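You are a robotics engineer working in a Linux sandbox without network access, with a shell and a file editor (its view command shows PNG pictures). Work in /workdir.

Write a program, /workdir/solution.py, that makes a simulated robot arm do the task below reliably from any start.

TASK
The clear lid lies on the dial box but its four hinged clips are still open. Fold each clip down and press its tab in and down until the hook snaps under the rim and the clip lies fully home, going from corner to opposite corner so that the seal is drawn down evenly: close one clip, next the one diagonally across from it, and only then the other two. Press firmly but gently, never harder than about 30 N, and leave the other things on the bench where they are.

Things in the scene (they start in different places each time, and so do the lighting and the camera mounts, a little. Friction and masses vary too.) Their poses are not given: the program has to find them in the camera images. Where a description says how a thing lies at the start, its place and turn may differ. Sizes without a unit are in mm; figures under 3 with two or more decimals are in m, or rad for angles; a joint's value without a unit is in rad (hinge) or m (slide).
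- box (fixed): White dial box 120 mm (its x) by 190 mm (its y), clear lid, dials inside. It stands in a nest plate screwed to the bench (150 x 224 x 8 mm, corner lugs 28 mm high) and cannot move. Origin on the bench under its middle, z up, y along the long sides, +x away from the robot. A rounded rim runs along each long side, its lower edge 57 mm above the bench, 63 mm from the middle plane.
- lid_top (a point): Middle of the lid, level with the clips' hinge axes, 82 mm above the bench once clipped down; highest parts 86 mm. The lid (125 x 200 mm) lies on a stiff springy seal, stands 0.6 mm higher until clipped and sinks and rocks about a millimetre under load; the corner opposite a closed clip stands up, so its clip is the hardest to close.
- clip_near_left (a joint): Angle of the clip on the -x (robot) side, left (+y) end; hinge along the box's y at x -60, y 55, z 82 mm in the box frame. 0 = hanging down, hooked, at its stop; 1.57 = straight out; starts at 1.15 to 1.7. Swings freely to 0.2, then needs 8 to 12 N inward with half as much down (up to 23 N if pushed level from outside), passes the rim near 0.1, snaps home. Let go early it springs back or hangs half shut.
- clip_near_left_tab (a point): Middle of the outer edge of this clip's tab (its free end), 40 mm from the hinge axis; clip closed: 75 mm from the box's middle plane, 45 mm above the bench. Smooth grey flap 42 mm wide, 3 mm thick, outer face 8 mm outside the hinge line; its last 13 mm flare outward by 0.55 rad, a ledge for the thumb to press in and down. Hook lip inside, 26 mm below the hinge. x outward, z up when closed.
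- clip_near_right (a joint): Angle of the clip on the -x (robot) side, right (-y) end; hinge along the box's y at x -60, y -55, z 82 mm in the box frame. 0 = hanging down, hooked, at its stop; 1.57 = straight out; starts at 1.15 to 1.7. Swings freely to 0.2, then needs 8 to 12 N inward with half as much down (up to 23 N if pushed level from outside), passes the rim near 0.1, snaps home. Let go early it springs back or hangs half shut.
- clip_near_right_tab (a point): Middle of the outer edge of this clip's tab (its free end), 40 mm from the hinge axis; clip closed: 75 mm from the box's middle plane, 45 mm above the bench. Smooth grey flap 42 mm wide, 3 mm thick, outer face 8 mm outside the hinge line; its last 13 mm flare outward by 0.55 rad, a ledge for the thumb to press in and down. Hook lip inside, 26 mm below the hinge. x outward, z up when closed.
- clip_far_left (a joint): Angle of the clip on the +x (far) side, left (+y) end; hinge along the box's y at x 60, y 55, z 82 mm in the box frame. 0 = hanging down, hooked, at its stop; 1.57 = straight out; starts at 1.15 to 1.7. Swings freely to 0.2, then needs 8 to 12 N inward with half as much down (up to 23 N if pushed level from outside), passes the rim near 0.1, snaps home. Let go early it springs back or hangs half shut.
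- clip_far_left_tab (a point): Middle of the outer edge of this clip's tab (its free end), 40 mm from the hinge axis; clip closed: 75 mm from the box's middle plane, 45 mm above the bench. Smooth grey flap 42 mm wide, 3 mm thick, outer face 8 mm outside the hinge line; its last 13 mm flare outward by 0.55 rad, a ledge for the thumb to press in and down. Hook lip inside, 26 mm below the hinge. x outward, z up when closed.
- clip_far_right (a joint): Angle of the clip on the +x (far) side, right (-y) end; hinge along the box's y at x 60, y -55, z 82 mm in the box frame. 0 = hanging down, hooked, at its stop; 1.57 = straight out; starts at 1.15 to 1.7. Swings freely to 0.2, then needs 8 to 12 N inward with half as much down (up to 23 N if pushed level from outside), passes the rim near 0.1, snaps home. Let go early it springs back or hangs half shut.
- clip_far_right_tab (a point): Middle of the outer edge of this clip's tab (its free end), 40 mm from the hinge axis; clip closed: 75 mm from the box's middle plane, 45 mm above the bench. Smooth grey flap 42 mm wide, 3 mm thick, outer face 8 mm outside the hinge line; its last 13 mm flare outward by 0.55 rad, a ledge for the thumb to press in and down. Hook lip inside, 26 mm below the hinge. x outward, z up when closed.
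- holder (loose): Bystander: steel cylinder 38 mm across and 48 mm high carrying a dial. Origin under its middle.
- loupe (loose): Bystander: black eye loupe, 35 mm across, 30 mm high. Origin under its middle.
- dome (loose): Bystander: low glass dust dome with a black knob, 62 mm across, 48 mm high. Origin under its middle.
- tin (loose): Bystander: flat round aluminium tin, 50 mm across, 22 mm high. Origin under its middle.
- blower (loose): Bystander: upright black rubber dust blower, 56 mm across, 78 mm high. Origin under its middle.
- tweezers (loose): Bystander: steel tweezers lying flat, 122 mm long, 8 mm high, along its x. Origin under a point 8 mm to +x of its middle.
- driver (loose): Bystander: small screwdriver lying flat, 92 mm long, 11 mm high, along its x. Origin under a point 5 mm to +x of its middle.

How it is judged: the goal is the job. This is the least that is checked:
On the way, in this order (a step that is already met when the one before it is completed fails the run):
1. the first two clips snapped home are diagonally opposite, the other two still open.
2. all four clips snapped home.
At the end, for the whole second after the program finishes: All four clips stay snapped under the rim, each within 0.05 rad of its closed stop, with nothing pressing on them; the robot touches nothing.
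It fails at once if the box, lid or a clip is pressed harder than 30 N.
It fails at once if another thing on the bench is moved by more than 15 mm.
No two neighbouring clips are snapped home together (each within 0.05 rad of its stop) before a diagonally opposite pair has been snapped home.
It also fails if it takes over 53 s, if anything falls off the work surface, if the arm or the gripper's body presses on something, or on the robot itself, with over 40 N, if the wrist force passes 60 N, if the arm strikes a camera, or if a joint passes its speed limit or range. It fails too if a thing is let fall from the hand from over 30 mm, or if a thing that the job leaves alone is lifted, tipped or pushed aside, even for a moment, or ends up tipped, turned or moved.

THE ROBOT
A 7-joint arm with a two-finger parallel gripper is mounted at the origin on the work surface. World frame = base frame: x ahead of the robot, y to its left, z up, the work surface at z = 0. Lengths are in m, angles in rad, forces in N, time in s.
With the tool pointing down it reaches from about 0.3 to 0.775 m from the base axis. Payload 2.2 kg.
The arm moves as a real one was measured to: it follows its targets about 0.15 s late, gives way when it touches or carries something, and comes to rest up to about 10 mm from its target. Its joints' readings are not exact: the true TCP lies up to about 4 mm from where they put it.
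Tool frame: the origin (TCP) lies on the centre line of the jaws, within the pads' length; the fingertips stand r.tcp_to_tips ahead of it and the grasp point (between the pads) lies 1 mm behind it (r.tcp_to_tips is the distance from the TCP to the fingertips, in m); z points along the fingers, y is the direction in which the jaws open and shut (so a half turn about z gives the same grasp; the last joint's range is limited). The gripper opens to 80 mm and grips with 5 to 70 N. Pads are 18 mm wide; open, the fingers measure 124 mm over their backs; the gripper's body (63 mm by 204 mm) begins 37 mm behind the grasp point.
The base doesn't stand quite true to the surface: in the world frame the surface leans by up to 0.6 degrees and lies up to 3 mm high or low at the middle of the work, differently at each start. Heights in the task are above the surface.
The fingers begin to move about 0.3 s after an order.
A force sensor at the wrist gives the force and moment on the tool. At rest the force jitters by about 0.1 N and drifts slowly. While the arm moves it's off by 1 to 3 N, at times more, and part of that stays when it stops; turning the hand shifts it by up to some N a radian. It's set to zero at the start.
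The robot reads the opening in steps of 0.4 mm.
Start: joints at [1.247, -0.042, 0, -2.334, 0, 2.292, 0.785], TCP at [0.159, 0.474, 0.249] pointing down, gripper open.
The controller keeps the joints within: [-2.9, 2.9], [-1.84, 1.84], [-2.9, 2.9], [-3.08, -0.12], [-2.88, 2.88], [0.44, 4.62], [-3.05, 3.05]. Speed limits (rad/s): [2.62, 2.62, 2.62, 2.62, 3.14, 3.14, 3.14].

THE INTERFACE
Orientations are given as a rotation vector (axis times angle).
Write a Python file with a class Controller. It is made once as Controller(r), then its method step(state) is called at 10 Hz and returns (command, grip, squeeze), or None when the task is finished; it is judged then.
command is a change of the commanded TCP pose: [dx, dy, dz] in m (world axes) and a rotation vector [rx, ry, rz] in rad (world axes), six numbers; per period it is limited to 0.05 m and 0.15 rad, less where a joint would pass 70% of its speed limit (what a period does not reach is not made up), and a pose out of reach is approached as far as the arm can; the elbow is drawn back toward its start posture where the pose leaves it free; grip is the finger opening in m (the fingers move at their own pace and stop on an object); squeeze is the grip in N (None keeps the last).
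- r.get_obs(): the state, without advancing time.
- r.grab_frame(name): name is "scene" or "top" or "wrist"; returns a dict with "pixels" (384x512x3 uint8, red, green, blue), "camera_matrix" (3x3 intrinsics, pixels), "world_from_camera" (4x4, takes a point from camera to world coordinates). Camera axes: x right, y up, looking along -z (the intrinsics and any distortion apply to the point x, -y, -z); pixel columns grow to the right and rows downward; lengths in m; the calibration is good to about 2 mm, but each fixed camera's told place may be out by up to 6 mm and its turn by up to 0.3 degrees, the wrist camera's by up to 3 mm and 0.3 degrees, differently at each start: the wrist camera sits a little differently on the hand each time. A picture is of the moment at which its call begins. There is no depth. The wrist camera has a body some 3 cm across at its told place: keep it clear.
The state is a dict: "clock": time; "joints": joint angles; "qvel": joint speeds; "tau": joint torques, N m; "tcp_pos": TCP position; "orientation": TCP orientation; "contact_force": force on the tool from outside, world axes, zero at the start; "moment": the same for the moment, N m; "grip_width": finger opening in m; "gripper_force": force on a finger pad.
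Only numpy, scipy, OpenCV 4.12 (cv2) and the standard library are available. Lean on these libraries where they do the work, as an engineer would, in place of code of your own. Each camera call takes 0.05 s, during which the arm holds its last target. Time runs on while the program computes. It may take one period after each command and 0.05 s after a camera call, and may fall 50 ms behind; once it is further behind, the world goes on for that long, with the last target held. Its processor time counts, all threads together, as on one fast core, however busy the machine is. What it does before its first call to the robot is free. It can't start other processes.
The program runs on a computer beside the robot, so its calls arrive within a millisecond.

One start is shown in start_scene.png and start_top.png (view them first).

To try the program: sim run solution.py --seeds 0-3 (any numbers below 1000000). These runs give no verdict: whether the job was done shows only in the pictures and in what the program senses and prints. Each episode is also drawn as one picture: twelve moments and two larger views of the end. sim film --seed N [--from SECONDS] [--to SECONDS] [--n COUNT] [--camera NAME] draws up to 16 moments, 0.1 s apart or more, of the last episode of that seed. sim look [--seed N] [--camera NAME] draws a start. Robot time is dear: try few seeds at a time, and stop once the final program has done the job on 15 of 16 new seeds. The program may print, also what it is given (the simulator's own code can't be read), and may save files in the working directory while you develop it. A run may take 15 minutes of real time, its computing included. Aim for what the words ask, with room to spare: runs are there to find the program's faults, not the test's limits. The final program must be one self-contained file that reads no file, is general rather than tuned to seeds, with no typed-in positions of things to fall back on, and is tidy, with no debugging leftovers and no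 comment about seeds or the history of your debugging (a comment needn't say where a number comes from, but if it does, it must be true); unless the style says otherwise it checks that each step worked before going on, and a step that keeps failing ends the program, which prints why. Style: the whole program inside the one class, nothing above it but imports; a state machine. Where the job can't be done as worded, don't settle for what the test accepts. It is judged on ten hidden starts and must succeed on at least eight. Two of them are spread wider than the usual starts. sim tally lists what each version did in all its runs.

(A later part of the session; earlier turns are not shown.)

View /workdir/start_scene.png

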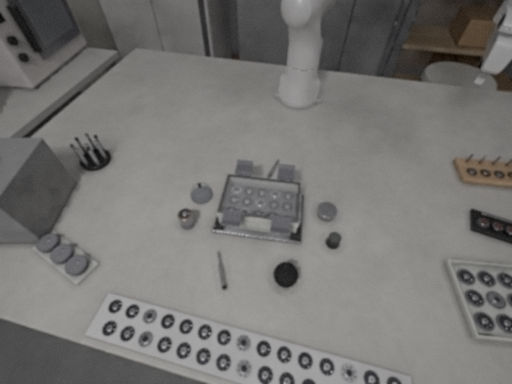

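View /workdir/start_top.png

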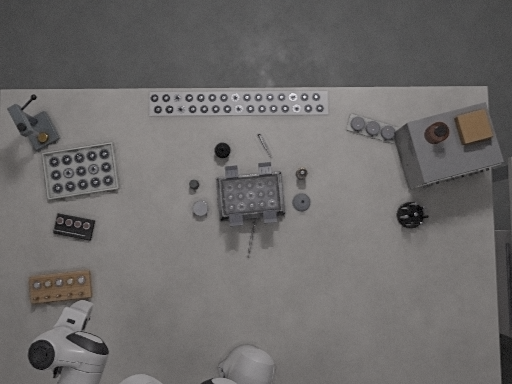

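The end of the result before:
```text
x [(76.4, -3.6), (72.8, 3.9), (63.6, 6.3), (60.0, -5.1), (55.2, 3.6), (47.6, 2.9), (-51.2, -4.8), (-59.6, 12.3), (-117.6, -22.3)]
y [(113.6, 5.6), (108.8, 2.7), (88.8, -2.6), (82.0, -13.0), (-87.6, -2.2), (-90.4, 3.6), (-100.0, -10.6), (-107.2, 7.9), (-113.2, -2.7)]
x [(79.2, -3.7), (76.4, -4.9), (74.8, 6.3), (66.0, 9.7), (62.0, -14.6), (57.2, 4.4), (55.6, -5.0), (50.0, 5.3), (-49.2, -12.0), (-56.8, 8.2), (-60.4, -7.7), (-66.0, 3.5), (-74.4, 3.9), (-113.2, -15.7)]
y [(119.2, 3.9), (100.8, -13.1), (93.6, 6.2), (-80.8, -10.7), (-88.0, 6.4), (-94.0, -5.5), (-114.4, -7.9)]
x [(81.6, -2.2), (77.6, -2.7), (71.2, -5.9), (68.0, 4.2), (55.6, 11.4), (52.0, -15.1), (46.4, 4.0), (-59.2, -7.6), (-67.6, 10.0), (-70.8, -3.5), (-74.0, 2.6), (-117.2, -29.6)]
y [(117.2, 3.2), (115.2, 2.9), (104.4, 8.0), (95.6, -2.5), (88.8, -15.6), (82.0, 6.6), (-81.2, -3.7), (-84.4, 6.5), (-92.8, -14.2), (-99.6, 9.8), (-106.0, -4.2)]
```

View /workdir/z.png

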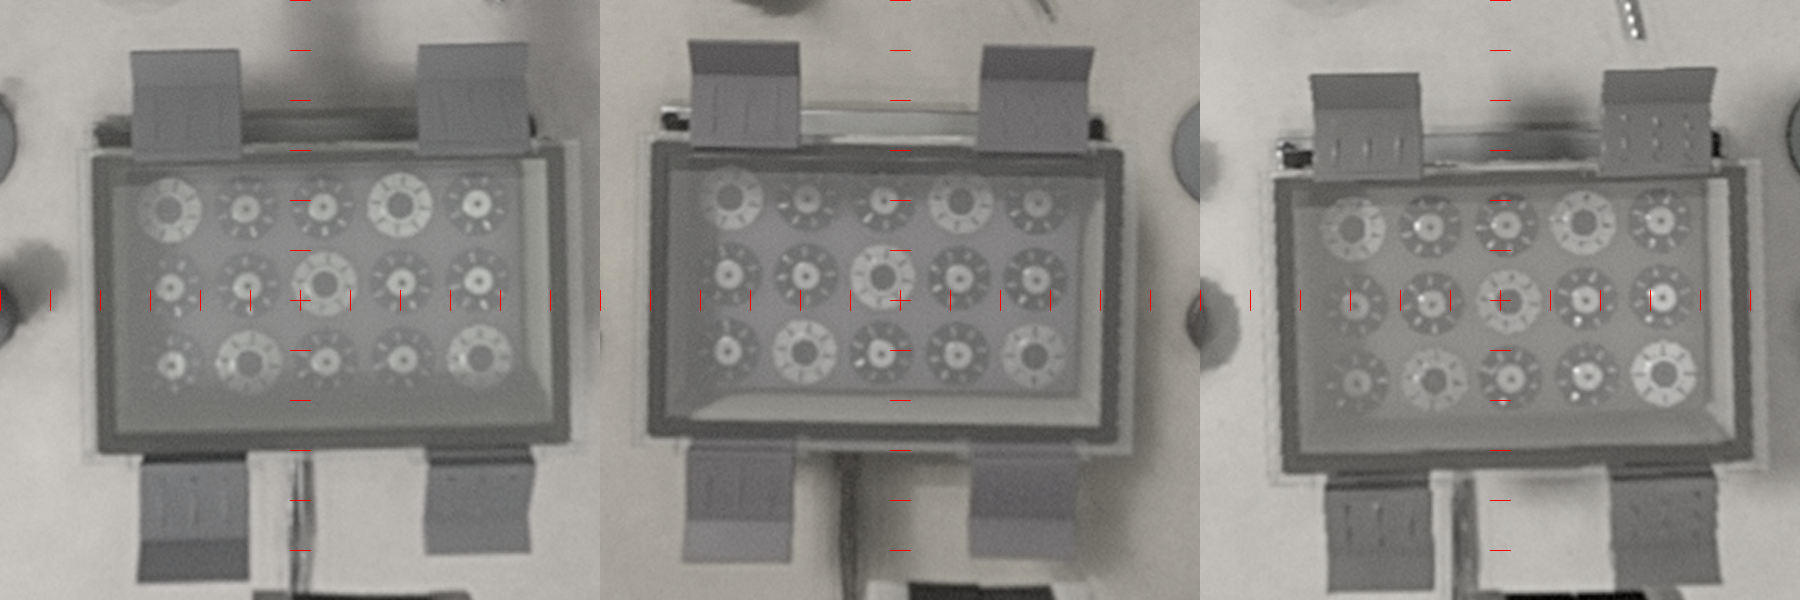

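```bash
cd /workdir; cat > solution.py <<'E'
import cv2
import numpy as np
from scipy import ndimage, optimize
from scipy.spatial.transform import Rotation


class Controller:
    DT = 0.1
    HINGE_X, HINGE_Y, HINGE_Z = 0.060, 0.055, 0.082
    SEAL_HALF, SEAL_Z, SEAL_WIDTH = (0.060, 0.095), 0.077, 0.007
    CLIPS = (("near_left", -1, 1), ("far_right", 1, -1), ("far_left", 1, 1), ("near_right", -1, -1))
    PAD_HALF = 0.009
    LEAN = 0.14
    END_SHIFT = 0.005
    SURVEY_Z = 0.275
    CLEAR = 0.036
    FOLD_OUT = 0.026
    LEDGE_Z = -0.029

    def __init__(self, r):
        self.r = r
        obs = r.get_obs()
        self.target = np.array(obs["tcp_pos"])
        self.turn = Rotation.from_rotvec(obs["orientation"])
        self.trim = np.zeros(3)
        self.zero = np.zeros(3)
        self.forces = []
        self.clip = 0
        self.enter(self.locate)

    def enter(self, state):
        self.state, self.tick = state, 0

    def step(self, state):
        self.obs = state
        self.pos = np.array(state["tcp_pos"])
        self.rot = Rotation.from_rotvec(state["orientation"])
        self.forces = self.forces[-2:] + [np.array(state["contact_force"])]
        self.force = self.forces[-1] - self.zero
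        target, turn = self.target.copy(), self.turn
        while self.state is not None:
            current = self.state
            self.tick += 1
            current()
            if self.tick > 0:
                break
        if self.state is None:
            return None
        return np.r_[self.target - target, (self.turn * turn.inv()).as_rotvec()], 0.0, 40.0

    def stop(self, why):
        print(why)
        self.enter(None)

    # states
    def locate(self):
        score, self.box = self.find_box(self.r.grab_frame("top"))
        print(score, self.box)
        self.enter(self.survey)

    def survey(self):
        if self.tick == 1:
            self.plan([self.to_world([0, 0, self.SURVEY_Z])], 0.3, self.hand_turn(0))
        if self.follow(settle=3):
            score, self.box = self.fit_seal(self.r.grab_frame("wrist"), self.box)
            print(score, self.box)
            self.enter(self.descend)

    def descend(self):
        if self.tick == 1:
            self.plan([self.to_world([0, 0, self.HINGE_Z + 0.012 + self.r.tcp_to_tips])], 0.2)
        if self.follow(settle=3):
            self.tare()
            self.enter(self.touch)

    def touch(self):
        if self.force[2] > 2.5:
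            z = self.pos[2] - self.r.tcp_to_tips - self.HINGE_Z - 0.0006
            print("touch", z, self.box[2])
            self.box[2] = z
            self.enter(self.travel)
        else:
            self.target[2] -= 0.0015

    def travel(self):
        if self.tick == 1:
            above = self.tcp_for(self.FOLD_OUT, self.CLEAR)
            self.plan([np.r_[self.pos[:2], above[2]], above], 0.16, self.hand_turn(self.CLIPS[self.clip][1]))
        if self.follow(settle=2):
            self.tare()
            self.enter(self.fold)

    def fold(self):
        if self.tick == 1:
            self.plan([self.tcp_for(self.FOLD_OUT, self.LEDGE_Z)], 0.05)
        if self.follow(settle=3):
            self.enter(self.press)

    def press(self):
        out, up = self.thumb()
        f_in, f_down = self.load()
        if np.linalg.norm(self.force) > 19 or self.tick > 60:
            self.enter(self.hold)
            return
        self.nudge(-0.0012, -0.0005 * (f_in > 2) + 0.15 * (-0.031 - up))

    def hold(self):
        if self.tick > 3:
            self.enter(self.release)

    def release(self):
        if self.tick == 1:
            self.away = self.tcp_for(0.026, self.LEDGE_Z) + self.trim
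        d = self.away - self.target
        self.target += d * min(1, 0.003 / (np.linalg.norm(d) + 1e-9))
        if self.tick > 18:
            self.clip += 1
            self.enter(self.travel if self.clip < 4 else self.leave)

    def leave(self):
        if self.tick == 1:
            self.plan([self.pos + [0, 0, 0.08], self.to_world([0, 0, self.SURVEY_Z])], 0.2, self.hand_turn(0))
        if self.follow(settle=3):
            self.stop("done")

    # motion
    def plan(self, points, speed, turn=None):
        start = self.target - self.trim
        path, here = [], start
        for point in points:
            n = max(4, int(np.ceil(np.linalg.norm(point - here) / (speed * self.DT))))
            u = np.arange(1, n + 1) / n
            path.extend(here + np.outer(u * u * (3 - 2 * u), point - here))
            here = point
        self.path = [start] + path
        self.turn_from = self.turn
        self.turn_by = ((self.turn if turn is None else turn) * self.turn.inv()).as_rotvec()

    def follow(self, settle):
        last = len(self.path) - 1
        now, a, b = (self.path[int(np.clip(self.tick - k, 0, last))] for k in (0, 2, 3))
        if self.tick > 3 and np.linalg.norm(a - b) < 0.008:
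            self.trim = np.clip(self.trim + 0.2 * ((a + b) / 2 - self.pos), -0.012, 0.012)
        self.target = now + self.trim
        u = min(self.tick / last, 1.0)
        self.turn = Rotation.from_rotvec(self.turn_by * u * u * (3 - 2 * u)) * self.turn_from
        return self.tick > last + settle

    def tare(self):
        self.zero = np.mean(self.forces, axis=0)
        self.force = self.forces[-1] - self.zero

    def nudge(self, out, up):
        self.target += out * self.outward() + [0, 0, up]

    # geometry
    def to_world(self, points, box=None):
        box = self.box if box is None else box
        c, s = np.cos(box[3]), np.sin(box[3])
        return np.asarray(points) @ [[c, s, 0], [-s, c, 0], [0, 0, 1]] + box[:3]

    def hand_turn(self, side):
        return Rotation.from_euler("xyz", [np.pi, side * self.LEAN, self.box[3]])

    def outward(self):
        return self.CLIPS[self.clip][1] * np.array([np.cos(self.box[3]), np.sin(self.box[3]), 0])

    def hinge(self):
        _, side, end = self.CLIPS[self.clip]
        return self.to_world([side * self.HINGE_X, end * (self.HINGE_Y + self.END_SHIFT), self.HINGE_Z])

    def thumb_in_tool(self):
        return [-self.CLIPS[self.clip][1] * self.PAD_HALF, 0, self.r.tcp_to_tips]

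    def tcp_for(self, out, up):
        turn = self.hand_turn(self.CLIPS[self.clip][1])
        return self.hinge() + out * self.outward() + [0, 0, up] - turn.apply(self.thumb_in_tool())

    def thumb(self):
        d = self.pos + self.rot.apply(self.thumb_in_tool()) - self.hinge()
        return d @ self.outward(), d[2]

    def load(self):
        return self.force @ self.outward(), self.force[2]

    # vision
    @staticmethod
    def project(frame, points):
        pose = frame["world_from_camera"]
        seen = (points - pose[:3, 3]) @ pose[:3, :3] * [1, -1, -1]
        return (seen @ frame["camera_matrix"].T)[..., :2] / seen[..., 2:]

    def find_box(self, frame):
        cell, half = 0.003, 45
        xs, ys = np.arange(0.22, 0.88, cell), np.arange(-0.48, 0.48, cell)
        grid = np.stack(np.meshgrid(xs, ys, [self.HINGE_Z], indexing="ij"), -1)[:, :, 0]
        grey = cv2.remap(cv2.cvtColor(frame["pixels"], cv2.COLOR_RGB2GRAY),
                         self.project(frame, grid).astype(np.float32), None, cv2.INTER_LINEAR,
                         borderMode=cv2.BORDER_REPLICATE)
        bench = cv2.medianBlur(grey, 121) + 1.0

        def blur(image, sigma):
            return cv2.GaussianBlur(image.astype(np.float32), (0, 0), sigma)

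        def band(image):
            return blur(image, 1) - 0.8 * blur(image, 10)

        dark = band(np.clip((0.96 - blur(grey, 0.8) / bench) / 0.15, 0, 1))
        u, v = np.mgrid[-half:half + 1, -half:half + 1] * cell
        found = []
        for yaw in np.radians(np.arange(-90, 90, 3)):
            x = abs(u * np.cos(yaw) + v * np.sin(yaw))
            y = abs(v * np.cos(yaw) - u * np.sin(yaw))
            outline = (x < 0.065) & (y < 0.105) | (x < 0.098) & (abs(y - self.HINGE_Y) < 0.021)
            dials = (x < 0.046) & (y < 0.082)
            match = cv2.matchTemplate(dark, band(outline - 0.4 * dials), cv2.TM_CCOEFF_NORMED)
            _, score, _, (j, i) = cv2.minMaxLoc(match)
            found.append((score, xs[i + half], ys[j + half], 0.0, yaw))
        score, *box = max(found)
        return score, np.array(box)

    def fit_seal(self, frame, guess):
        image = np.log(cv2.GaussianBlur(cv2.cvtColor(frame["pixels"], cv2.COLOR_RGB2GRAY).astype(float), (0, 0), 0.8) + 10)
        hx, hy = self.SEAL_HALF
        ends = np.linspace(-0.05, 0.05, 16)
        sides = np.r_[np.linspace(-0.028, 0.028, 12), -0.088, -0.083, 0.083, 0.088]
        edge = np.array([[[x, s * hy, self.SEAL_Z] for x in ends] for s in (-1, 1)]
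                        + [[[s * hx, y, self.SEAL_Z] for y in sides] for s in (-1, 1)])
        normal = np.array([[0, -1, 0], [0, 1, 0], [-1, 0, 0], [1, 0, 0]])[:, None]
        probes = np.array([edge + d * normal for d in (0.0015, -0.0015, 0.0015 - self.SEAL_WIDTH, -0.0015 - self.SEAL_WIDTH)])
        scale = np.array([0.001, 0.001, 0.002, 0.01])

        def contrast(shift):
            uv = self.project(frame, self.to_world(probes, guess + shift * scale))
            outside, rim, band, inside = ndimage.map_coordinates(image, [uv[..., 1], uv[..., 0]], order=1, mode="nearest")
            return (np.tanh((outside - rim) / 0.25) + 0.5 * np.tanh((inside - band) / 0.25)).mean(axis=1)

        def cost(shift):
            return -contrast(shift).mean()

        starts = [np.array([x, y, 0, a], float) for x in range(-21, 22, 3) for y in range(-21, 22, 3) for a in range(-9, 10, 3)]
        fits = [optimize.minimize(cost, s, method="Nelder-Mead",
                                  options={"initial_simplex": s + np.r_[np.zeros((1, 4)), 1.5 * np.eye(4)], "xatol": 0.05, "fatol": 1e-3})
                for s in sorted(starts, key=cost)[:3]]
        best = min(fits, key=lambda fit: fit.fun).x
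        self.dbg = contrast(best)
        return contrast(best).min(), guess + best * scale
E
cat > mkdev.sh <<'E'
cat solution.py > dev.py
cat >> dev.py <<'F'

import pickle, time
Base=Controller
class Rec:
    def __init__(s,r): s.r=r; s.frames=[]; s.tcp_to_tips=r.tcp_to_tips
    def get_obs(s): return s.r.get_obs()
    def grab_frame(s,n):
        f=s.r.grab_frame(n); s.frames.append((n,f)); return f
class Controller(Base):
    def __init__(s,r):
        super().__init__(Rec(r)); s.log=[]; s.name='/workdir/logs/%d.pkl'%(time.time()*1000); s.saved=False
    def step(s,st):
        out=super().step(st)
        row=dict(t=st['clock'],s=s.state.__name__ if s.state else None,clip=s.clip,st=st,f=s.force.copy(),target=s.target.copy(),box=s.box.copy(),trim=s.trim.copy())
        if s.clip<4:
            o=s.outward(); side=np.cross([0,0,1],o); d=s.target+s.turn.apply(s.thumb_in_tool())-s.hinge()
            row['v']=[*np.array(s.thumb())*1e3,(s.pos-s.hinge())@side*1e3,d@o*1e3,d[2]*1e3,*s.load(),s.force@side,np.degrees(np.arcsin(-s.rot.apply([0,0,1])@o))]
        s.log.append(row)
        if out is None or (st['clock']>52 and not s.saved):
            s.saved=True; s.r.grab_frame('wrist'); pickle.dump((s.log,s.r.frames),open(s.name,'wb')); print(s.name)
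        return out
F
E
cat > show.py <<'E'
import pickle,sys,glob,numpy as np
p=sys.argv[1] if len(sys.argv)>1 and sys.argv[1]!='-' else sorted(glob.glob('logs/*.pkl'))[-1]
log,fr=pickle.load(open(p,'rb'))
print('t state clip | out up side | cmdout cmdup | fin fdown fside | lean')
for r in log:
    if 'v' in r and (r['s'] in sys.argv[2:] or len(sys.argv)<3): print('%5.1f %-8s %d'%(r['t'],r['s'],r['clip']),' '.join('%6.1f'%x for x in r['v']))
E
mkdir -p logs; python3 - <<'E'
import pickle,glob,time,numpy as np
from solution import Controller as C
c=C.__new__(C)
for p in sorted(glob.glob('d/probe[123]*')):
    o=pickle.load(open(p,'rb')); s,b=c.find_box(o[0][1]); t=time.process_time(); s2,b2=c.fit_seal(o[1][1],b); print(s,b.round(4),b2.round(4),c.dbg.round(2),time.process_time()-t)
E
sh mkdev.sh; sim run dev.py --seeds 1; python3 show.py - touch fold press hold release
```

```text
0.44879820942878723 [0.571  0.051  0.     0.4189] [ 5.761e-01  4.120e-02 -4.000e-04  4.412e-01] [1.27 1.26 1.2  0.8 ] 0.19172409199999985
0.47600165009498596 [0.565  0.012  0.     0.1571] [ 0.5667  0.017  -0.0011  0.1377] [1.29 1.32 1.3  0.82] 0.09637084099999993
0.5663332939147949 [ 0.619  -0.045   0.     -0.1047] [ 0.6102 -0.0509 -0.0012 -0.0791] [1.38 1.34 1.25 1.07] 0.09727472800000014
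seed 1: ran (43.55 s)
  peaks (forces smoothed over 0.04 s; joint_speed as a share of its limit): {'wrist_N': 21.68, 'joint_speed': 0.4}
  printed:
    0.44879820942878723 [0.571      0.051      0.         0.41887902]
    0.791231709105929 [ 0.57594272  0.04122092 -0.00058815  0.44238249]
    touch -0.0008792523127620599 -0.0005881503052269179
    done
    /workdir/logs/1799224423177.pkl
seed 1 drawn, picture: /workdir/pics/film_5_1.png
1 run
t state clip | out up side | cmdout cmdup | fin fdown fside | lean
  3.6 touch    0  -66.7   11.4   58.1  -73.3   12.1   -0.3    0.0    0.0   -1.1
  3.7 touch    0  -69.0   12.9   58.6  -73.3   10.6   -0.2    0.7    0.2   -0.8
  3.8 touch    0  -69.5   13.0   58.6  -73.3    9.1   -0.6    0.8    0.2   -0.7
  3.9 touch    0  -69.5   12.5   58.3  -73.3    7.6    0.2    0.7   -0.4   -0.7
  4.0 touch    0  -69.4   12.1   57.9  -73.3    6.1   -0.3    0.7   -0.2   -0.6
  4.1 touch    0  -69.3   11.3   57.4  -73.3    4.6   -0.0    0.6   -0.2   -0.6
  4.2 touch    0  -68.9   10.0   57.0  -73.3    3.1   -0.1    0.9    0.2   -0.7
  4.3 touch    0  -68.6    8.4   56.7  -73.3    1.6   -0.4    0.9   -0.1   -0.8
  4.4 touch    0  -68.4    6.8   56.7  -73.3    0.1   -0.1    1.4   -0.2   -0.8
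  4.5 touch    0  -68.3    5.3   56.8  -73.3   -1.4   -0.5    1.5   -0.2   -0.8
  4.6 touch    0  -68.3    3.8   56.8  -73.3   -2.9   -0.7    1.0    0.4   -0.8
  4.7 touch    0  -68.2    2.3   56.8  -73.3   -4.4   -0.1    0.6    0.5   -0.8
  4.8 touch    0  -68.1    0.9   56.8  -73.3   -5.9   -0.5    1.2   -0.1   -0.7
  6.2 fold     0   26.0   34.3   -2.0   26.6   38.2   -0.8    0.0   -0.4    6.4
  6.3 fold     0   26.8   36.0   -1.2   26.6   35.2   -1.5   -0.5    0.8    6.6
  6.4 fold     0   27.0   36.1   -0.2   26.6   30.5   -1.6   -0.3    0.7    6.6
  6.5 fold     0   27.6   35.7   -0.2   26.4   24.1   -1.6   -0.6    1.1    6.7
  6.6 fold     0   28.8   34.4   -0.9   25.8   16.3   -1.7   -0.5    0.5    6.7
  6.7 fold     0   30.0   31.0   -1.7   25.0    7.6   -0.0    0.4    1.4    6.8
  6.8 fold     0   30.7   24.8   -2.1   24.1   -1.3   -1.3   -1.4   -0.0    6.8
  6.9 fold     0   31.4   16.3   -2.2   23.1   -9.7   -1.3   -0.4    0.9    6.7
  7.0 fold     0   32.2    7.0   -2.1   21.9  -17.2   -0.6   -0.3    0.6    6.7
  7.1 fold     0   31.9   -1.8   -1.9   20.7  -23.6   -1.1    0.0   -0.1    6.8
  7.2 fold     0   30.3   -9.6   -1.5   19.9  -28.5   -1.0   -0.6   -0.1    6.8
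  7.3 fold     0   28.5  -16.5   -0.8   19.4  -31.8   -1.0   -0.6    1.5    6.8
  7.4 fold     0   27.1  -22.4   -0.2   19.2  -32.9   -1.2   -0.0    1.2    6.8
  7.5 fold     0   26.3  -27.1    0.3   19.2  -32.8   -1.1    0.1    0.9    6.8
  7.6 fold     0   25.8  -30.2    0.5   19.3  -32.5   -1.2   -0.8    0.7    6.8
  7.7 fold     0   25.3  -31.2    0.6   19.4  -32.1   -1.1   -0.7    1.0    6.8
  7.8 press    0   25.2  -31.1    0.6   18.4  -31.7   -0.6   -0.4    0.8    6.8
  7.9 press    0   25.2  -31.1    0.6   17.2  -31.7   -0.7   -0.8    0.9    6.8
  8.0 press    0   24.9  -31.0    0.5   16.0  -31.7   -0.6   -0.6    0.6    6.9
  8.1 press    0   24.0  -30.6    0.4   14.8  -31.8   -0.5   -0.3    0.6    6.9
  8.2 press    0   22.6  -29.8    0.4   13.6  -32.0   -1.1   -1.3    0.3    7.1
  8.3 press    0   21.6  -29.3    0.3   12.4  -32.2   -0.5   -0.5    0.3    7.2
  8.4 press    0   20.0  -28.7    0.4   11.2  -32.6   -1.5    0.1    1.0    7.3
  8.5 press    0   18.4  -28.3    0.5   10.0  -33.0   -1.5   -0.3    0.8    7.4
  8.6 press    0   17.6  -28.6    0.5    8.8  -33.3    0.3    0.4    0.2    7.5
  8.7 press    0   17.3  -28.9    0.6    7.6  -33.6    1.4    1.3    0.4    7.5
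  8.8 press    0   17.1  -29.1    0.6    6.4  -34.4    2.2    1.4    0.4    7.4
  8.9 press    0   16.8  -29.3    0.6    5.2  -35.2    2.8    2.0    0.5    7.4
  9.0 press    0   16.5  -29.6    0.6    4.0  -35.9    3.4    2.4    0.6    7.4
  9.1 press    0   16.0  -30.1    0.7    2.8  -36.5    4.0    2.7    0.4    7.4
  9.2 press    0   15.2  -30.7    0.7    1.6  -37.1    3.4    2.6    0.4    7.4
  9.3 press    0   13.9  -31.4    0.7    0.4  -37.0    1.3    0.9    0.4    7.4
  9.4 press    0   10.3  -32.0    0.7   -0.8  -37.4    5.0    2.6    0.4    7.5
  9.5 press    0   10.4  -32.6    1.0   -2.0  -37.6    6.1    7.0   -1.1    7.5
  9.6 press    0   10.3  -32.7    0.8   -3.2  -37.9    6.9    7.5   -0.2    7.5
  9.7 press    0   10.2  -32.6    0.8   -4.4  -38.1    7.7    7.3   -0.2    7.5
  9.8 press    0   10.1  -32.6    0.8   -5.6  -38.4    8.4    7.2   -0.1    7.5
  9.9 press    0   10.0  -32.5    0.8   -6.8  -38.7    9.0    6.8    0.1    7.5
 10.0 press    0    9.9  -32.5    0.7   -8.0  -38.9    9.5    6.4   -0.1    7.5
 10.1 press    0    9.8  -32.5    0.7   -9.2  -39.2   10.4    6.4   -0.1    7.5
 10.2 press    0    9.7  -32.6    0.7  -10.4  -39.5   11.5    7.7    0.1    7.4
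 10.3 press    0    9.5  -32.6    0.7  -11.6  -39.7   12.4    8.0    0.1    7.4
 10.4 press    0    9.4  -32.7    0.7  -12.8  -40.0   13.1    8.3   -0.1    7.3
 10.5 press    0    9.3  -32.8    0.7  -14.0  -40.2   14.4    9.1    0.1    7.3
 10.6 press    0    9.2  -32.8    0.7  -15.2  -40.4   15.0    9.4    0.3    7.2
 10.7 hold     0    9.1  -32.9    0.7  -15.2  -40.4   16.2   10.2    0.1    7.1
 10.8 hold     0    9.0  -32.9    0.7  -15.2  -40.4   17.2   10.5   -0.1    6.9
 10.9 hold     0    9.0  -32.9    0.7  -15.2  -40.4   16.9   10.8   -0.1    6.9
 11.0 release  0    9.0  -32.9    0.7  -12.3  -39.7   17.1   10.6    0.1    6.9
 11.1 release  0    9.0  -32.9    0.7   -9.3  -39.0   16.8   10.9   -0.2    6.8
 11.2 release  0    9.1  -33.0    0.9   -6.4  -38.3   15.9   10.8   -1.1    6.8
 11.3 release  0    9.2  -33.0    0.9   -3.5  -37.5   15.1   11.0   -1.5    6.8
 11.4 release  0    9.5  -33.1    0.9   -0.6  -36.8   13.3   11.5   -1.3    6.8
 11.5 release  0    9.7  -33.2    1.0    2.3  -36.1   11.9   11.9   -1.5    6.8
 11.6 release  0    9.9  -33.3    1.0    5.2  -35.4   10.4   12.5   -1.7    6.8
 11.7 release  0   10.2  -33.2    1.0    8.1  -34.6    8.3   11.0   -1.3    6.8
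 11.8 release  0   10.6  -33.0    1.0   11.0  -33.9    5.3    8.9   -0.9    6.8
 11.9 release  0   11.4  -33.3    1.2   13.9  -33.2    2.4    5.5   -0.4    6.8
 12.0 release  0   12.5  -33.7    1.6   16.9  -32.5   -1.1    0.1    1.5    6.8
 12.1 release  0   13.7  -34.3    1.8   19.6  -31.8   -2.4   -1.1    0.6    6.9
 12.2 release  0   15.6  -35.2    1.9   19.6  -31.8   -1.8   -0.3    0.3    6.9
 12.3 release  0   17.8  -36.2    2.0   19.6  -31.8   -1.8   -0.2    0.7    6.9
 12.4 release  0   19.0  -36.8    2.1   19.6  -31.8   -1.3   -0.3    1.1    6.9
 12.5 release  0   18.9  -36.7    2.1   19.6  -31.8   -1.6   -0.3    0.6    6.9
 12.6 release  0   18.8  -36.7    1.9   19.6  -31.8   -1.5   -0.1    0.7    7.0
 12.7 release  0   18.8  -36.6    1.9   19.6  -31.8   -1.5   -0.1    0.6    7.0
 14.9 fold     1   25.7   34.2    1.6   28.4   33.5   -0.6   -0.0    0.2    6.2
 15.0 fold     1   26.8   34.0    1.3   28.4   30.5   -0.7    0.3    0.3    6.4
 15.1 fold     1   27.1   34.5    1.1   28.4   25.8   -1.0    0.5    0.2    6.5
 15.2 fold     1   26.7   33.5    0.9   28.3   19.8   -1.1    0.0    0.2    6.5
 15.3 fold     1   25.6   30.1    1.2   28.4   12.9   -1.0   -0.1    1.4    6.8
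 15.4 fold     1   24.1   24.7    1.7   28.8    5.5   -0.3    0.8    0.2    7.2
 15.5 fold     1   22.6   18.2    2.0   29.5   -2.1   -0.6   -0.0    0.6    7.7
 15.6 fold     1   21.5   11.4    2.2   30.3   -9.5   -1.6    0.2    0.6    8.1
 15.7 fold     1   21.6    4.5    1.9   31.2  -16.4   -1.7   -0.3    0.1    8.3
 15.8 fold     1   22.0   -2.7    1.6   32.0  -22.5   -0.6   -0.2    0.6    8.4
 15.9 fold     1   23.1   -9.8    1.1   32.6  -27.4   -0.6    0.2    0.4    8.4
 16.0 fold     1   24.0  -16.2    0.7   33.0  -30.6   -0.8    1.0   -0.3    8.4
 16.1 fold     1   24.9  -21.8    0.3   33.2  -31.9   -1.4    0.2    0.4    8.4
 16.2 fold     1   25.7  -26.0    0.0   33.2  -31.9   -1.2    0.4    1.2    8.4
 16.3 fold     1   26.4  -28.5   -0.3   33.2  -31.9   -0.6   -0.0    1.1    8.4
 16.4 fold     1   26.8  -29.2   -0.5   33.0  -31.9   -0.6   -0.0    0.5    8.4
 16.5 press    1   27.3  -28.9   -0.7   31.5  -32.2   -0.9    0.1    0.5    8.3
 16.6 press    1   27.5  -28.7   -0.8   30.3  -32.5   -0.8    0.1    0.7    8.3
 16.7 press    1   27.5  -28.7   -0.9   29.1  -32.9   -0.9    0.2    0.9    8.3
 16.8 press    1   27.3  -28.8   -1.1   27.9  -33.2   -0.4    0.1    0.8    8.3
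 16.9 press    1   27.1  -29.0   -1.4   26.7  -33.5   -0.1    0.2    0.6    8.4
 17.0 press    1   26.4  -29.6   -1.5   25.5  -33.7   -0.3    0.7    0.9    8.4
 17.1 press    1   25.6  -30.5   -1.7   24.3  -33.8   -0.4    0.3    1.0    8.5
 17.2 press    1   24.8  -31.5   -2.0   23.1  -33.7   -0.3   -0.1    0.8    8.5
 17.3 press    1   24.1  -32.4   -2.2   21.9  -33.5   -0.5    0.1    0.9    8.5
 17.4 press    1   23.5  -33.2   -2.4   20.7  -33.2   -0.5    0.1    0.4    8.5
 17.5 press    1   23.0  -34.0   -2.6   19.5  -32.7   -0.1    0.0    0.8    8.5
 17.6 press    1   22.5  -34.6   -2.9   18.3  -32.2   -0.4    0.4    0.7    8.5
 17.7 press    1   22.0  -35.2   -3.2   17.1  -31.6    0.1   -0.0    1.0    8.5
 17.8 press    1   21.5  -35.6   -3.4   15.9  -30.9   -0.3   -0.2    1.0    8.5
 17.9 press    1   21.0  -35.6   -3.5   14.7  -30.2    1.3   -1.1    1.0    8.5
 18.0 press    1   21.0  -35.2   -3.5   13.5  -29.6    1.6   -0.9    0.8    8.3
 18.1 press    1   21.0  -34.7   -3.5   12.3  -29.5    2.9   -1.5    0.4    8.1
 18.2 press    1   20.9  -34.3   -3.5   11.1  -29.5    3.6   -1.6    0.4    8.0
 18.3 press    1   20.9  -34.1   -3.5    9.9  -29.5    4.5   -2.2    0.4    7.8
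 18.4 press    1   20.7  -34.3   -3.5    8.7  -29.5    5.3   -2.3    0.0    7.7
 18.5 press    1   20.6  -34.3   -3.5    7.5  -29.5    5.7   -2.2    0.3    7.5
 18.6 press    1   20.5  -34.4   -3.5    6.3  -29.5    6.3   -2.6    0.5    7.4
 18.7 press    1   20.5  -34.5   -3.5    5.1  -29.5    7.7   -2.9    0.1    7.2
 18.8 press    1   20.4  -34.5   -3.5    3.9  -29.5    8.3   -3.1    0.0    7.0
 18.9 press    1   19.9  -34.4   -3.5    2.7  -29.5    7.0   -1.1    0.0    7.0
 19.0 press    1   19.5  -33.6   -3.5    1.5  -29.6    9.0   -2.4    0.4    6.9
 19.1 press    1   19.3  -33.3   -3.5    0.3  -29.7   10.3   -2.8    0.3    6.7
 19.2 press    1   19.0  -33.6   -3.5   -0.9  -29.8   10.0   -2.6    0.2    6.6
 19.3 press    1   18.1  -34.2   -3.4   -2.1  -29.8   10.0   -3.8   -0.2    6.6
 19.4 press    1   15.2  -35.5   -3.5   -3.3  -29.2    0.2    0.2   -0.0    6.8
 19.5 press    1   12.6  -35.0   -4.0   -4.5  -29.1    9.6   -5.1    0.4    6.9
 19.6 press    1   12.6  -34.9   -3.9   -5.7  -29.0    9.7   -3.4    0.1    6.8
 19.7 press    1   12.5  -34.9   -3.9   -6.9  -28.9   10.2   -4.2   -0.4    6.7
 19.8 press    1   12.4  -34.9   -3.8   -8.1  -28.8   11.2   -4.2   -0.7    6.5
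 19.9 press    1   12.4  -34.9   -3.8   -9.3  -28.7   11.8   -5.0   -0.2    6.4
 20.0 press    1   12.2  -34.9   -3.9  -10.5  -28.6   12.7   -5.0   -0.2    6.3
 20.1 press    1   12.1  -34.9   -3.9  -11.7  -28.6   13.4   -5.5   -0.3    6.1
 20.2 press    1   12.1  -34.9   -3.9  -12.9  -28.5   14.4   -4.9   -0.1    6.0
 20.3 press    1   11.9  -34.9   -3.9  -14.1  -28.4   15.0   -5.8   -0.4    5.8
 20.4 press    1   11.9  -34.9   -3.9  -15.3  -28.3   15.6   -5.9   -0.6    5.7
 20.5 press    1   11.8  -34.9   -3.9  -16.5  -28.2   16.9   -6.1   -0.4    5.5
 20.6 press    1   11.7  -34.8   -3.9  -17.7  -28.2   17.3   -6.2   -0.3    5.4
 20.7 hold     1   11.6  -34.8   -3.9  -17.7  -28.2   18.6   -6.2   -0.7    5.2
 20.8 hold     1   11.5  -34.8   -3.9  -17.7  -28.2   19.0   -6.7   -0.9    5.1
 20.9 hold     1   11.5  -34.8   -3.9  -17.7  -28.2   19.0   -6.7   -1.3    5.0
 21.0 release  1   11.5  -34.8   -3.9  -14.7  -28.4   19.1   -6.6   -0.8    4.9
 21.1 release  1   11.5  -34.8   -3.9  -11.7  -28.6   18.9   -6.6   -0.8    4.9
 21.2 release  1   11.5  -34.8   -3.9   -8.7  -28.8   19.0   -6.5   -0.6    4.9
 21.3 release  1   11.6  -34.8   -3.9   -5.7  -29.0   17.9   -7.0   -0.4    4.9
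 21.4 release  1   12.0  -33.2   -4.2   -2.7  -29.3    6.3    1.6    0.7    4.9
 21.5 release  1   10.7  -30.7   -4.4    0.3  -29.5    5.6    1.4    0.6    5.2
 21.6 release  1   10.3  -30.1   -4.4    3.3  -29.7    6.2    1.3    0.0    5.3
 21.7 release  1   10.3  -29.9   -4.4    6.3  -29.9    5.5    1.2    0.2    5.3
 21.8 release  1   10.2  -29.2   -4.3    9.2  -30.1    4.2    1.2    0.5    5.5
 21.9 release  1    9.9  -28.3   -4.1   12.2  -30.4    1.9    0.9    0.3    5.8
 22.0 release  1    9.7  -27.3   -3.7   15.2  -30.6    0.4    0.4    0.3    6.1
 22.1 release  1    9.9  -27.0   -3.3   18.2  -30.8   -0.4    0.6    0.7    6.4
 22.2 release  1   11.0  -27.5   -2.9   21.2  -31.0   -1.0    0.6    0.6    6.6
 22.3 release  1   13.4  -28.1   -2.7   24.2  -31.2   -0.5    0.4    0.5    6.7
 22.4 release  1   16.4  -28.4   -2.7   27.2  -31.5   -0.9    0.2    1.1    6.7
 22.5 release  1   19.4  -28.6   -2.8   30.2  -31.7   -1.5    0.5    0.6    6.7
 22.6 release  1   22.3  -28.8   -2.9   32.7  -31.9   -0.5    0.7    1.1    6.7
 22.7 release  1   25.2  -29.0   -3.0   32.7  -31.9   -1.4    0.4    0.0    6.8
 24.3 fold     2   30.0   31.1   -0.1   25.9   34.3    0.5   -0.2   -1.1    9.2
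 24.4 fold     2   29.0   31.3   -1.3   25.9   31.3    0.4   -0.9   -1.0    9.1
 24.5 fold     2   28.2   31.6   -1.8   25.9   26.6    0.7   -0.6   -1.0    9.1
 24.6 fold     2   27.5   30.7   -1.7   25.5   21.3    0.2   -0.6   -0.6    9.1
 24.7 fold     2   26.1   28.2   -1.4   25.5   14.8    0.7   -0.6   -0.1    9.1
 24.8 fold     2   24.2   24.9   -0.9   25.8    7.4    0.7   -1.1   -0.6    9.1
 24.9 fold     2   22.3   20.8   -0.4   26.5   -0.6    0.4   -1.1   -0.7    9.1
 25.0 fold     2   21.3   14.9   -0.0   27.4   -8.6    0.5   -0.5   -1.5    9.0
 25.1 fold     2   21.1    7.2    0.1   28.4  -16.1    1.0    0.6   -1.4    9.0
 25.2 fold     2   21.0   -1.4    0.3   29.4  -22.5    0.8    0.2   -1.1    9.0
 25.3 fold     2   21.0   -9.4    0.3   30.4  -27.4    0.9    0.4   -0.6    8.9
 25.4 fold     2   21.3  -16.2    0.3   31.3  -30.6    0.2    0.5   -0.6    8.8
 25.5 fold     2   22.0  -21.5    0.3   32.1  -31.9    0.1   -0.9   -0.9    8.8
 25.6 fold     2   23.1  -25.4   -0.0   32.6  -32.1    0.4   -0.3   -0.7    8.8
 25.7 fold     2   24.3  -27.7   -0.2   32.9  -32.2    0.7   -0.7   -1.3    8.7
 25.8 fold     2   25.4  -28.4   -0.5   33.0  -32.3    0.2   -0.7   -0.6    8.7
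 25.9 press    2   26.1  -28.5   -0.7   31.8  -32.8    0.6   -0.6   -0.6    8.6
 26.0 press    2   26.4  -28.5   -0.7   30.6  -33.1    0.4   -0.5   -0.7    8.6
 26.1 press    2   26.4  -28.6   -0.7   29.4  -33.5    0.4   -0.5   -0.8    8.6
 26.2 press    2   26.2  -29.0   -0.7   28.2  -33.8    0.8   -0.6   -0.6    8.6
 26.3 press    2   26.0  -29.5   -0.7   27.0  -34.0    0.6   -0.5   -0.8    8.7
 26.4 press    2   25.8  -29.8   -0.6   25.8  -34.2    0.9   -0.7   -0.8    8.7
 26.5 press    2   25.1  -30.4   -0.6   24.6  -34.3    0.8   -0.9   -0.6    8.8
 26.6 press    2   24.3  -31.2   -0.7   23.4  -34.3    0.7   -0.7   -0.4    8.9
 26.7 press    2   23.5  -32.1   -0.8   22.2  -34.1    0.3   -0.5   -0.6    8.9
 26.8 press    2   22.8  -32.9   -0.9   21.0  -33.8    0.1   -0.2   -0.8    8.9
 26.9 press    2   22.2  -33.6   -1.1   19.8  -33.4    0.6    0.3   -0.3    8.9
 27.0 press    2   21.8  -34.3   -1.2   18.6  -32.9    1.2    0.0   -0.9    8.9
 27.1 press    2   21.8  -34.6   -1.3   17.4  -32.4    1.1   -0.2   -0.7    8.8
 27.2 press    2   21.7  -34.9   -1.4   16.2  -31.8    1.5    0.1   -0.6    8.8
 27.3 press    2   21.5  -35.0   -1.5   15.0  -31.7    2.2   -0.4   -0.4    8.7
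 27.4 press    2   21.5  -34.9   -1.4   13.8  -31.6    3.4   -1.2   -0.4    8.6
 27.5 press    2   21.4  -34.9   -1.4   12.6  -31.6    3.7   -1.2   -0.4    8.4
 27.6 press    2   21.3  -34.9   -1.4   11.4  -31.5    4.9   -1.7   -0.6    8.3
 27.7 press    2   21.1  -35.0   -1.4   10.2  -31.4    5.6   -1.8   -0.6    8.1
 27.8 press    2   21.0  -35.1   -1.4    9.0  -31.2    6.3   -2.5   -0.5    8.0
 27.9 press    2   20.9  -35.1   -1.4    7.8  -31.1    7.1   -2.4   -0.6    7.8
 28.0 press    2   20.8  -35.1   -1.4    6.6  -31.0    7.5   -2.5   -0.7    7.6
 28.1 press    2   20.6  -35.2   -1.4    5.4  -30.9    9.1   -2.8   -0.6    7.5
 28.2 press    2   20.4  -35.2   -1.4    4.2  -30.7    8.0   -1.8   -0.3    7.4
 28.3 press    2   19.4  -35.1   -1.5    3.0  -30.6    9.1   -2.9   -0.8    7.4
 28.4 press    2   17.4  -35.2   -1.5    1.8  -30.5    5.4   -3.0   -0.9    7.5
 28.5 press    2   14.3  -35.4   -1.8    0.6  -30.3    8.9   -3.5    0.4    7.6
 28.6 press    2   14.2  -35.1   -1.6   -0.6  -30.2    8.6   -3.5   -0.9    7.5
 28.7 press    2   14.1  -35.1   -1.6   -1.8  -30.1    9.1   -4.4   -0.9    7.4
 28.8 press    2   14.0  -35.2   -1.6   -3.0  -30.0    9.9   -3.8   -0.6    7.2
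 28.9 press    2   13.9  -35.1   -1.6   -4.2  -29.9   10.9   -4.4   -0.7    7.1
 29.0 press    2   13.9  -35.1   -1.6   -5.4  -29.7   11.8   -4.3   -0.8    6.9
 29.1 press    2   13.8  -35.1   -1.6   -6.6  -29.6   12.4   -5.1   -0.7    6.8
 29.2 press    2   13.7  -35.1   -1.6   -7.8  -29.5   13.3   -5.0   -0.8    6.6
 29.3 press    2   13.6  -35.1   -1.6   -9.0  -29.4   14.0   -5.5   -0.8    6.5
 29.4 press    2   13.5  -35.1   -1.5  -10.2  -29.3   14.9   -5.7   -0.6    6.3
 29.5 press    2   13.4  -35.1   -1.5  -11.4  -29.1   15.6   -6.0   -0.7    6.2
 29.6 press    2   13.3  -35.1   -1.5  -12.6  -29.0   16.7   -5.9   -0.9    6.0
 29.7 press    2   13.2  -35.1   -1.5  -13.8  -28.9   17.5   -6.7   -0.8    5.8
 29.8 hold     2   13.2  -35.1   -1.5  -13.8  -28.9   17.9   -6.7   -0.9    5.7
 29.9 hold     2   13.1  -35.1   -1.5  -13.8  -28.9   18.8   -7.0   -0.9    5.5
 30.0 hold     2   13.1  -35.1   -1.5  -13.8  -28.9   19.1   -7.2   -0.9    5.4
 30.1 release  2   13.1  -35.1   -1.5  -10.8  -29.1   18.7   -6.9   -0.8    5.4
 30.2 release  2   13.1  -35.1   -1.5   -7.8  -29.4   18.6   -7.1   -0.9    5.4
 30.3 release  2   13.1  -35.0   -1.5   -4.8  -29.6   18.5   -6.8   -0.9    5.4
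 30.4 release  2   13.2  -35.0   -1.5   -1.8  -29.8   17.6   -7.5   -0.5    5.4
 30.5 release  2   13.4  -34.8   -1.6    1.2  -30.0   15.9   -7.9   -0.3    5.3
 30.6 release  2   13.7  -34.6   -1.6    4.2  -30.2    9.8    1.5   -0.3    5.3
 30.7 release  2   13.4  -32.8   -1.7    7.2  -30.5    6.0    0.3   -0.4    5.5
 30.8 release  2   13.0  -31.9   -1.7   10.1  -30.7    5.0    0.4   -0.9    5.7
 30.9 release  2   12.8  -31.1   -1.8   13.1  -30.9    3.5    0.2   -0.8    5.9
 31.0 release  2   12.6  -30.3   -1.8   16.1  -31.1    2.2   -0.3   -1.1    6.2
 31.1 release  2   12.4  -29.3   -1.8   19.1  -31.4    1.3   -0.8   -1.0    6.5
 31.2 release  2   12.6  -28.5   -1.9   22.1  -31.6    0.4   -0.4   -0.3    6.7
 31.3 release  2   14.3  -28.1   -2.1   25.1  -31.8    0.2   -0.3   -0.7    6.8
 31.4 release  2   16.9  -28.3   -2.2   28.1  -32.0   -0.2    0.0   -0.6    6.8
 31.5 release  2   19.9  -28.8   -2.1   31.1  -32.3   -0.2   -0.0   -0.4    6.8
 31.6 release  2   22.9  -29.2   -2.1   33.0  -32.4    0.0   -1.1   -0.7    6.8
 31.7 release  2   25.9  -29.5   -2.2   33.0  -32.4   -0.6   -0.4   -0.8    6.8
 31.8 release  2   28.4  -29.8   -2.3   33.0  -32.4    0.1   -0.4   -0.7    6.8
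 34.1 fold     3   24.9   28.9    2.2   25.2   34.9   -0.3   -0.4   -0.6    6.5
 34.2 fold     3   24.0   29.5    0.7   25.2   31.9   -0.4   -0.4   -0.5    6.6
 34.3 fold     3   23.5   30.2   -0.3   25.2   27.2   -0.5    0.2   -0.5    6.6
 34.4 fold     3   24.0   29.7   -0.7   25.6   22.0   -0.8   -0.5   -0.3    6.6
 34.5 fold     3   25.7   28.2   -1.4   25.7   15.5   -1.5    0.2   -0.2    6.6
 34.6 fold     3   27.7   26.1   -2.4   25.4    7.8   -0.8    0.3   -0.4    6.6
 34.7 fold     3   29.2   22.1   -3.1   24.8   -0.6   -0.3    0.6   -0.2    6.6
 34.8 fold     3   29.9   15.7   -3.2   24.0   -8.9    0.0    0.7    0.1    6.6
 34.9 fold     3   30.7    7.1   -3.3   23.1  -16.5   -0.7   -0.4    1.0    6.6
 35.0 fold     3   31.4   -1.9   -3.4   22.1  -22.8   -0.0    0.6    0.6    6.6
 35.1 fold     3   30.8   -9.7   -2.9   21.1  -27.7   -1.3    1.1   -0.0    6.7
 35.2 fold     3   29.4  -16.3   -2.2   20.5  -31.0   -0.2    0.1    0.0    6.7
 35.3 fold     3   28.2  -21.9   -1.3   20.1  -32.3   -1.0    0.2   -0.5    6.7
 35.4 fold     3   27.1  -26.3   -0.5   19.9  -32.3   -1.1   -0.1   -1.0    6.7
 35.5 fold     3   26.5  -29.3    0.1   19.8  -32.2   -0.5    0.2    0.4    6.7
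 35.6 fold     3   25.9  -30.3    0.4   19.9  -32.0   -0.3    0.1   -0.5    6.7
 35.7 press    3   25.6  -30.3    0.5   18.8  -31.9   -0.2   -0.0   -0.4    6.8
 35.8 press    3   25.4  -30.2    0.6   17.6  -32.0   -0.1   -0.2   -0.7    6.8
 35.9 press    3   25.1  -30.0    0.5   16.4  -32.2    0.2   -0.1   -0.8    6.9
 36.0 press    3   24.4  -29.7    0.4   15.2  -32.4    0.4   -0.3   -0.3    6.9
 36.1 press    3   23.3  -29.4    0.3   14.0  -32.6    0.4   -0.4   -0.6    7.0
 36.2 press    3   21.7  -29.0    0.3   12.8  -32.9    0.2   -0.1   -0.7    7.1
 36.3 press    3   20.0  -28.7    0.4   11.6  -33.3   -0.2    0.1   -0.6    7.2
 36.4 press    3   18.8  -29.0    0.4   10.4  -33.6    0.6    0.8   -0.3    7.3
 36.5 press    3   18.5  -29.4    0.5    9.2  -33.8    1.4    1.7   -1.1    7.3
 36.6 press    3   18.3  -29.5    0.5    8.0  -34.5    2.5    1.7   -0.8    7.3
 36.7 press    3   18.1  -29.6    0.5    6.8  -35.2    3.3    2.2   -1.0    7.3
 36.8 press    3   17.8  -29.9    0.5    5.6  -35.9    4.2    2.3   -1.2    7.3
 36.9 press    3   17.3  -30.3    0.5    4.4  -36.5    5.0    3.1   -1.1    7.3
 37.0 press    3   16.8  -30.7    0.5    3.2  -37.0    5.4    3.5   -1.0    7.3
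 37.1 press    3   15.9  -31.2    0.5    2.0  -37.5    4.3    2.6   -1.0    7.3
 37.2 press    3   13.8  -32.0    0.5    0.8  -37.4   -0.6   -0.5   -0.5    7.4
 37.3 press    3   11.8  -32.9    0.6   -0.4  -37.6    6.7    7.9   -2.3    7.4
 37.4 press    3   11.6  -32.8    0.7   -1.6  -37.8    7.8    7.8   -2.9    7.4
 37.5 press    3   11.6  -32.8    0.7   -2.8  -38.0    8.2    7.6   -2.7    7.4
 37.6 press    3   11.5  -32.8    0.7   -4.0  -38.3    8.8    7.3   -2.4    7.4
 37.7 press    3   11.4  -32.7    0.7   -5.2  -38.5    9.8    7.1   -2.2    7.4
 37.8 press    3   11.3  -32.7    0.6   -6.4  -38.7   10.2    6.9   -2.2    7.4
 37.9 press    3   11.3  -32.7    0.6   -7.6  -39.0   11.2    6.4   -2.0    7.4
 38.0 press    3   11.1  -32.7    0.6   -8.8  -39.3   11.8    6.8   -1.9    7.3
 38.1 press    3   11.0  -32.7    0.6  -10.0  -39.5   13.2    7.5   -2.0    7.3
 38.2 press    3   10.9  -32.8    0.6  -11.2  -39.7   13.9    7.7   -1.9    7.3
 38.3 press    3   10.7  -32.8    0.6  -12.4  -40.0   15.3    8.4   -1.8    7.3
 38.4 press    3   10.6  -32.9    0.6  -13.6  -40.2   16.3    8.7   -1.5    7.2
 38.5 hold     3   10.5  -32.9    0.6  -13.6  -40.2   17.2    9.1   -1.4    7.1
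 38.6 hold     3   10.4  -33.0    0.6  -13.6  -40.2   18.0    9.7   -1.8    7.0
 38.7 hold     3   10.4  -33.0    0.6  -13.6  -40.2   18.0    9.8   -1.8    7.0
 38.8 release  3   10.4  -33.0    0.6  -10.7  -39.4   17.6    9.8   -1.5    6.9
 38.9 release  3   10.5  -33.0    0.6   -7.8  -38.7   17.8    9.3   -1.9    6.9
 39.0 release  3   10.6  -33.0    0.7   -4.9  -38.0   16.3   10.1   -3.1    6.9
 39.1 release  3   10.7  -33.0    0.9   -2.0  -37.3   15.4   10.6   -4.0    6.9
 39.2 release  3   10.9  -33.1    0.9    0.9  -36.5   14.2   10.8   -4.5    6.9
 39.3 release  3   11.1  -33.2    0.9    3.8  -35.8   12.6   11.7   -4.7    6.9
 39.4 release  3   11.3  -33.3    0.9    6.8  -35.1   10.9   11.7   -5.0    6.9
 39.5 release  3   11.5  -33.2    0.9    9.7  -34.4    8.9   10.7   -4.5    6.9
 39.6 release  3   12.1  -33.2    1.2   12.6  -33.6    6.0    7.6   -2.9    7.0
 39.7 release  3   12.9  -33.4    1.8   15.5  -32.9    2.3    4.0   -2.2    7.0
 39.8 release  3   13.8  -33.7    2.3   18.4  -32.2   -0.4    1.0   -1.2    7.0
 39.9 release  3   14.8  -34.1    2.8   20.0  -31.8   -0.4   -0.1   -0.2    7.0
 40.0 release  3   16.6  -34.9    3.1   20.0  -31.8   -0.5   -0.5   -0.4    7.0
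 40.1 release  3   18.4  -35.8    3.4   20.0  -31.8   -0.0   -0.1   -0.6    7.0
 40.2 release  3   19.1  -36.1    3.6   20.0  -31.8   -0.8   -0.1   -0.7    7.1
 40.3 release  3   18.9  -36.0    3.4   20.0  -31.8   -0.8   -0.1   -0.5    7.1
 40.4 release  3   18.7  -36.0    3.2   20.0  -31.8   -0.7    0.3   -0.3    7.1
 40.5 release  3   18.6  -36.0    3.1   20.0  -31.8   -0.8    0.2   -0.5    7.1
```

View /workdir/pics/film_5_1.png

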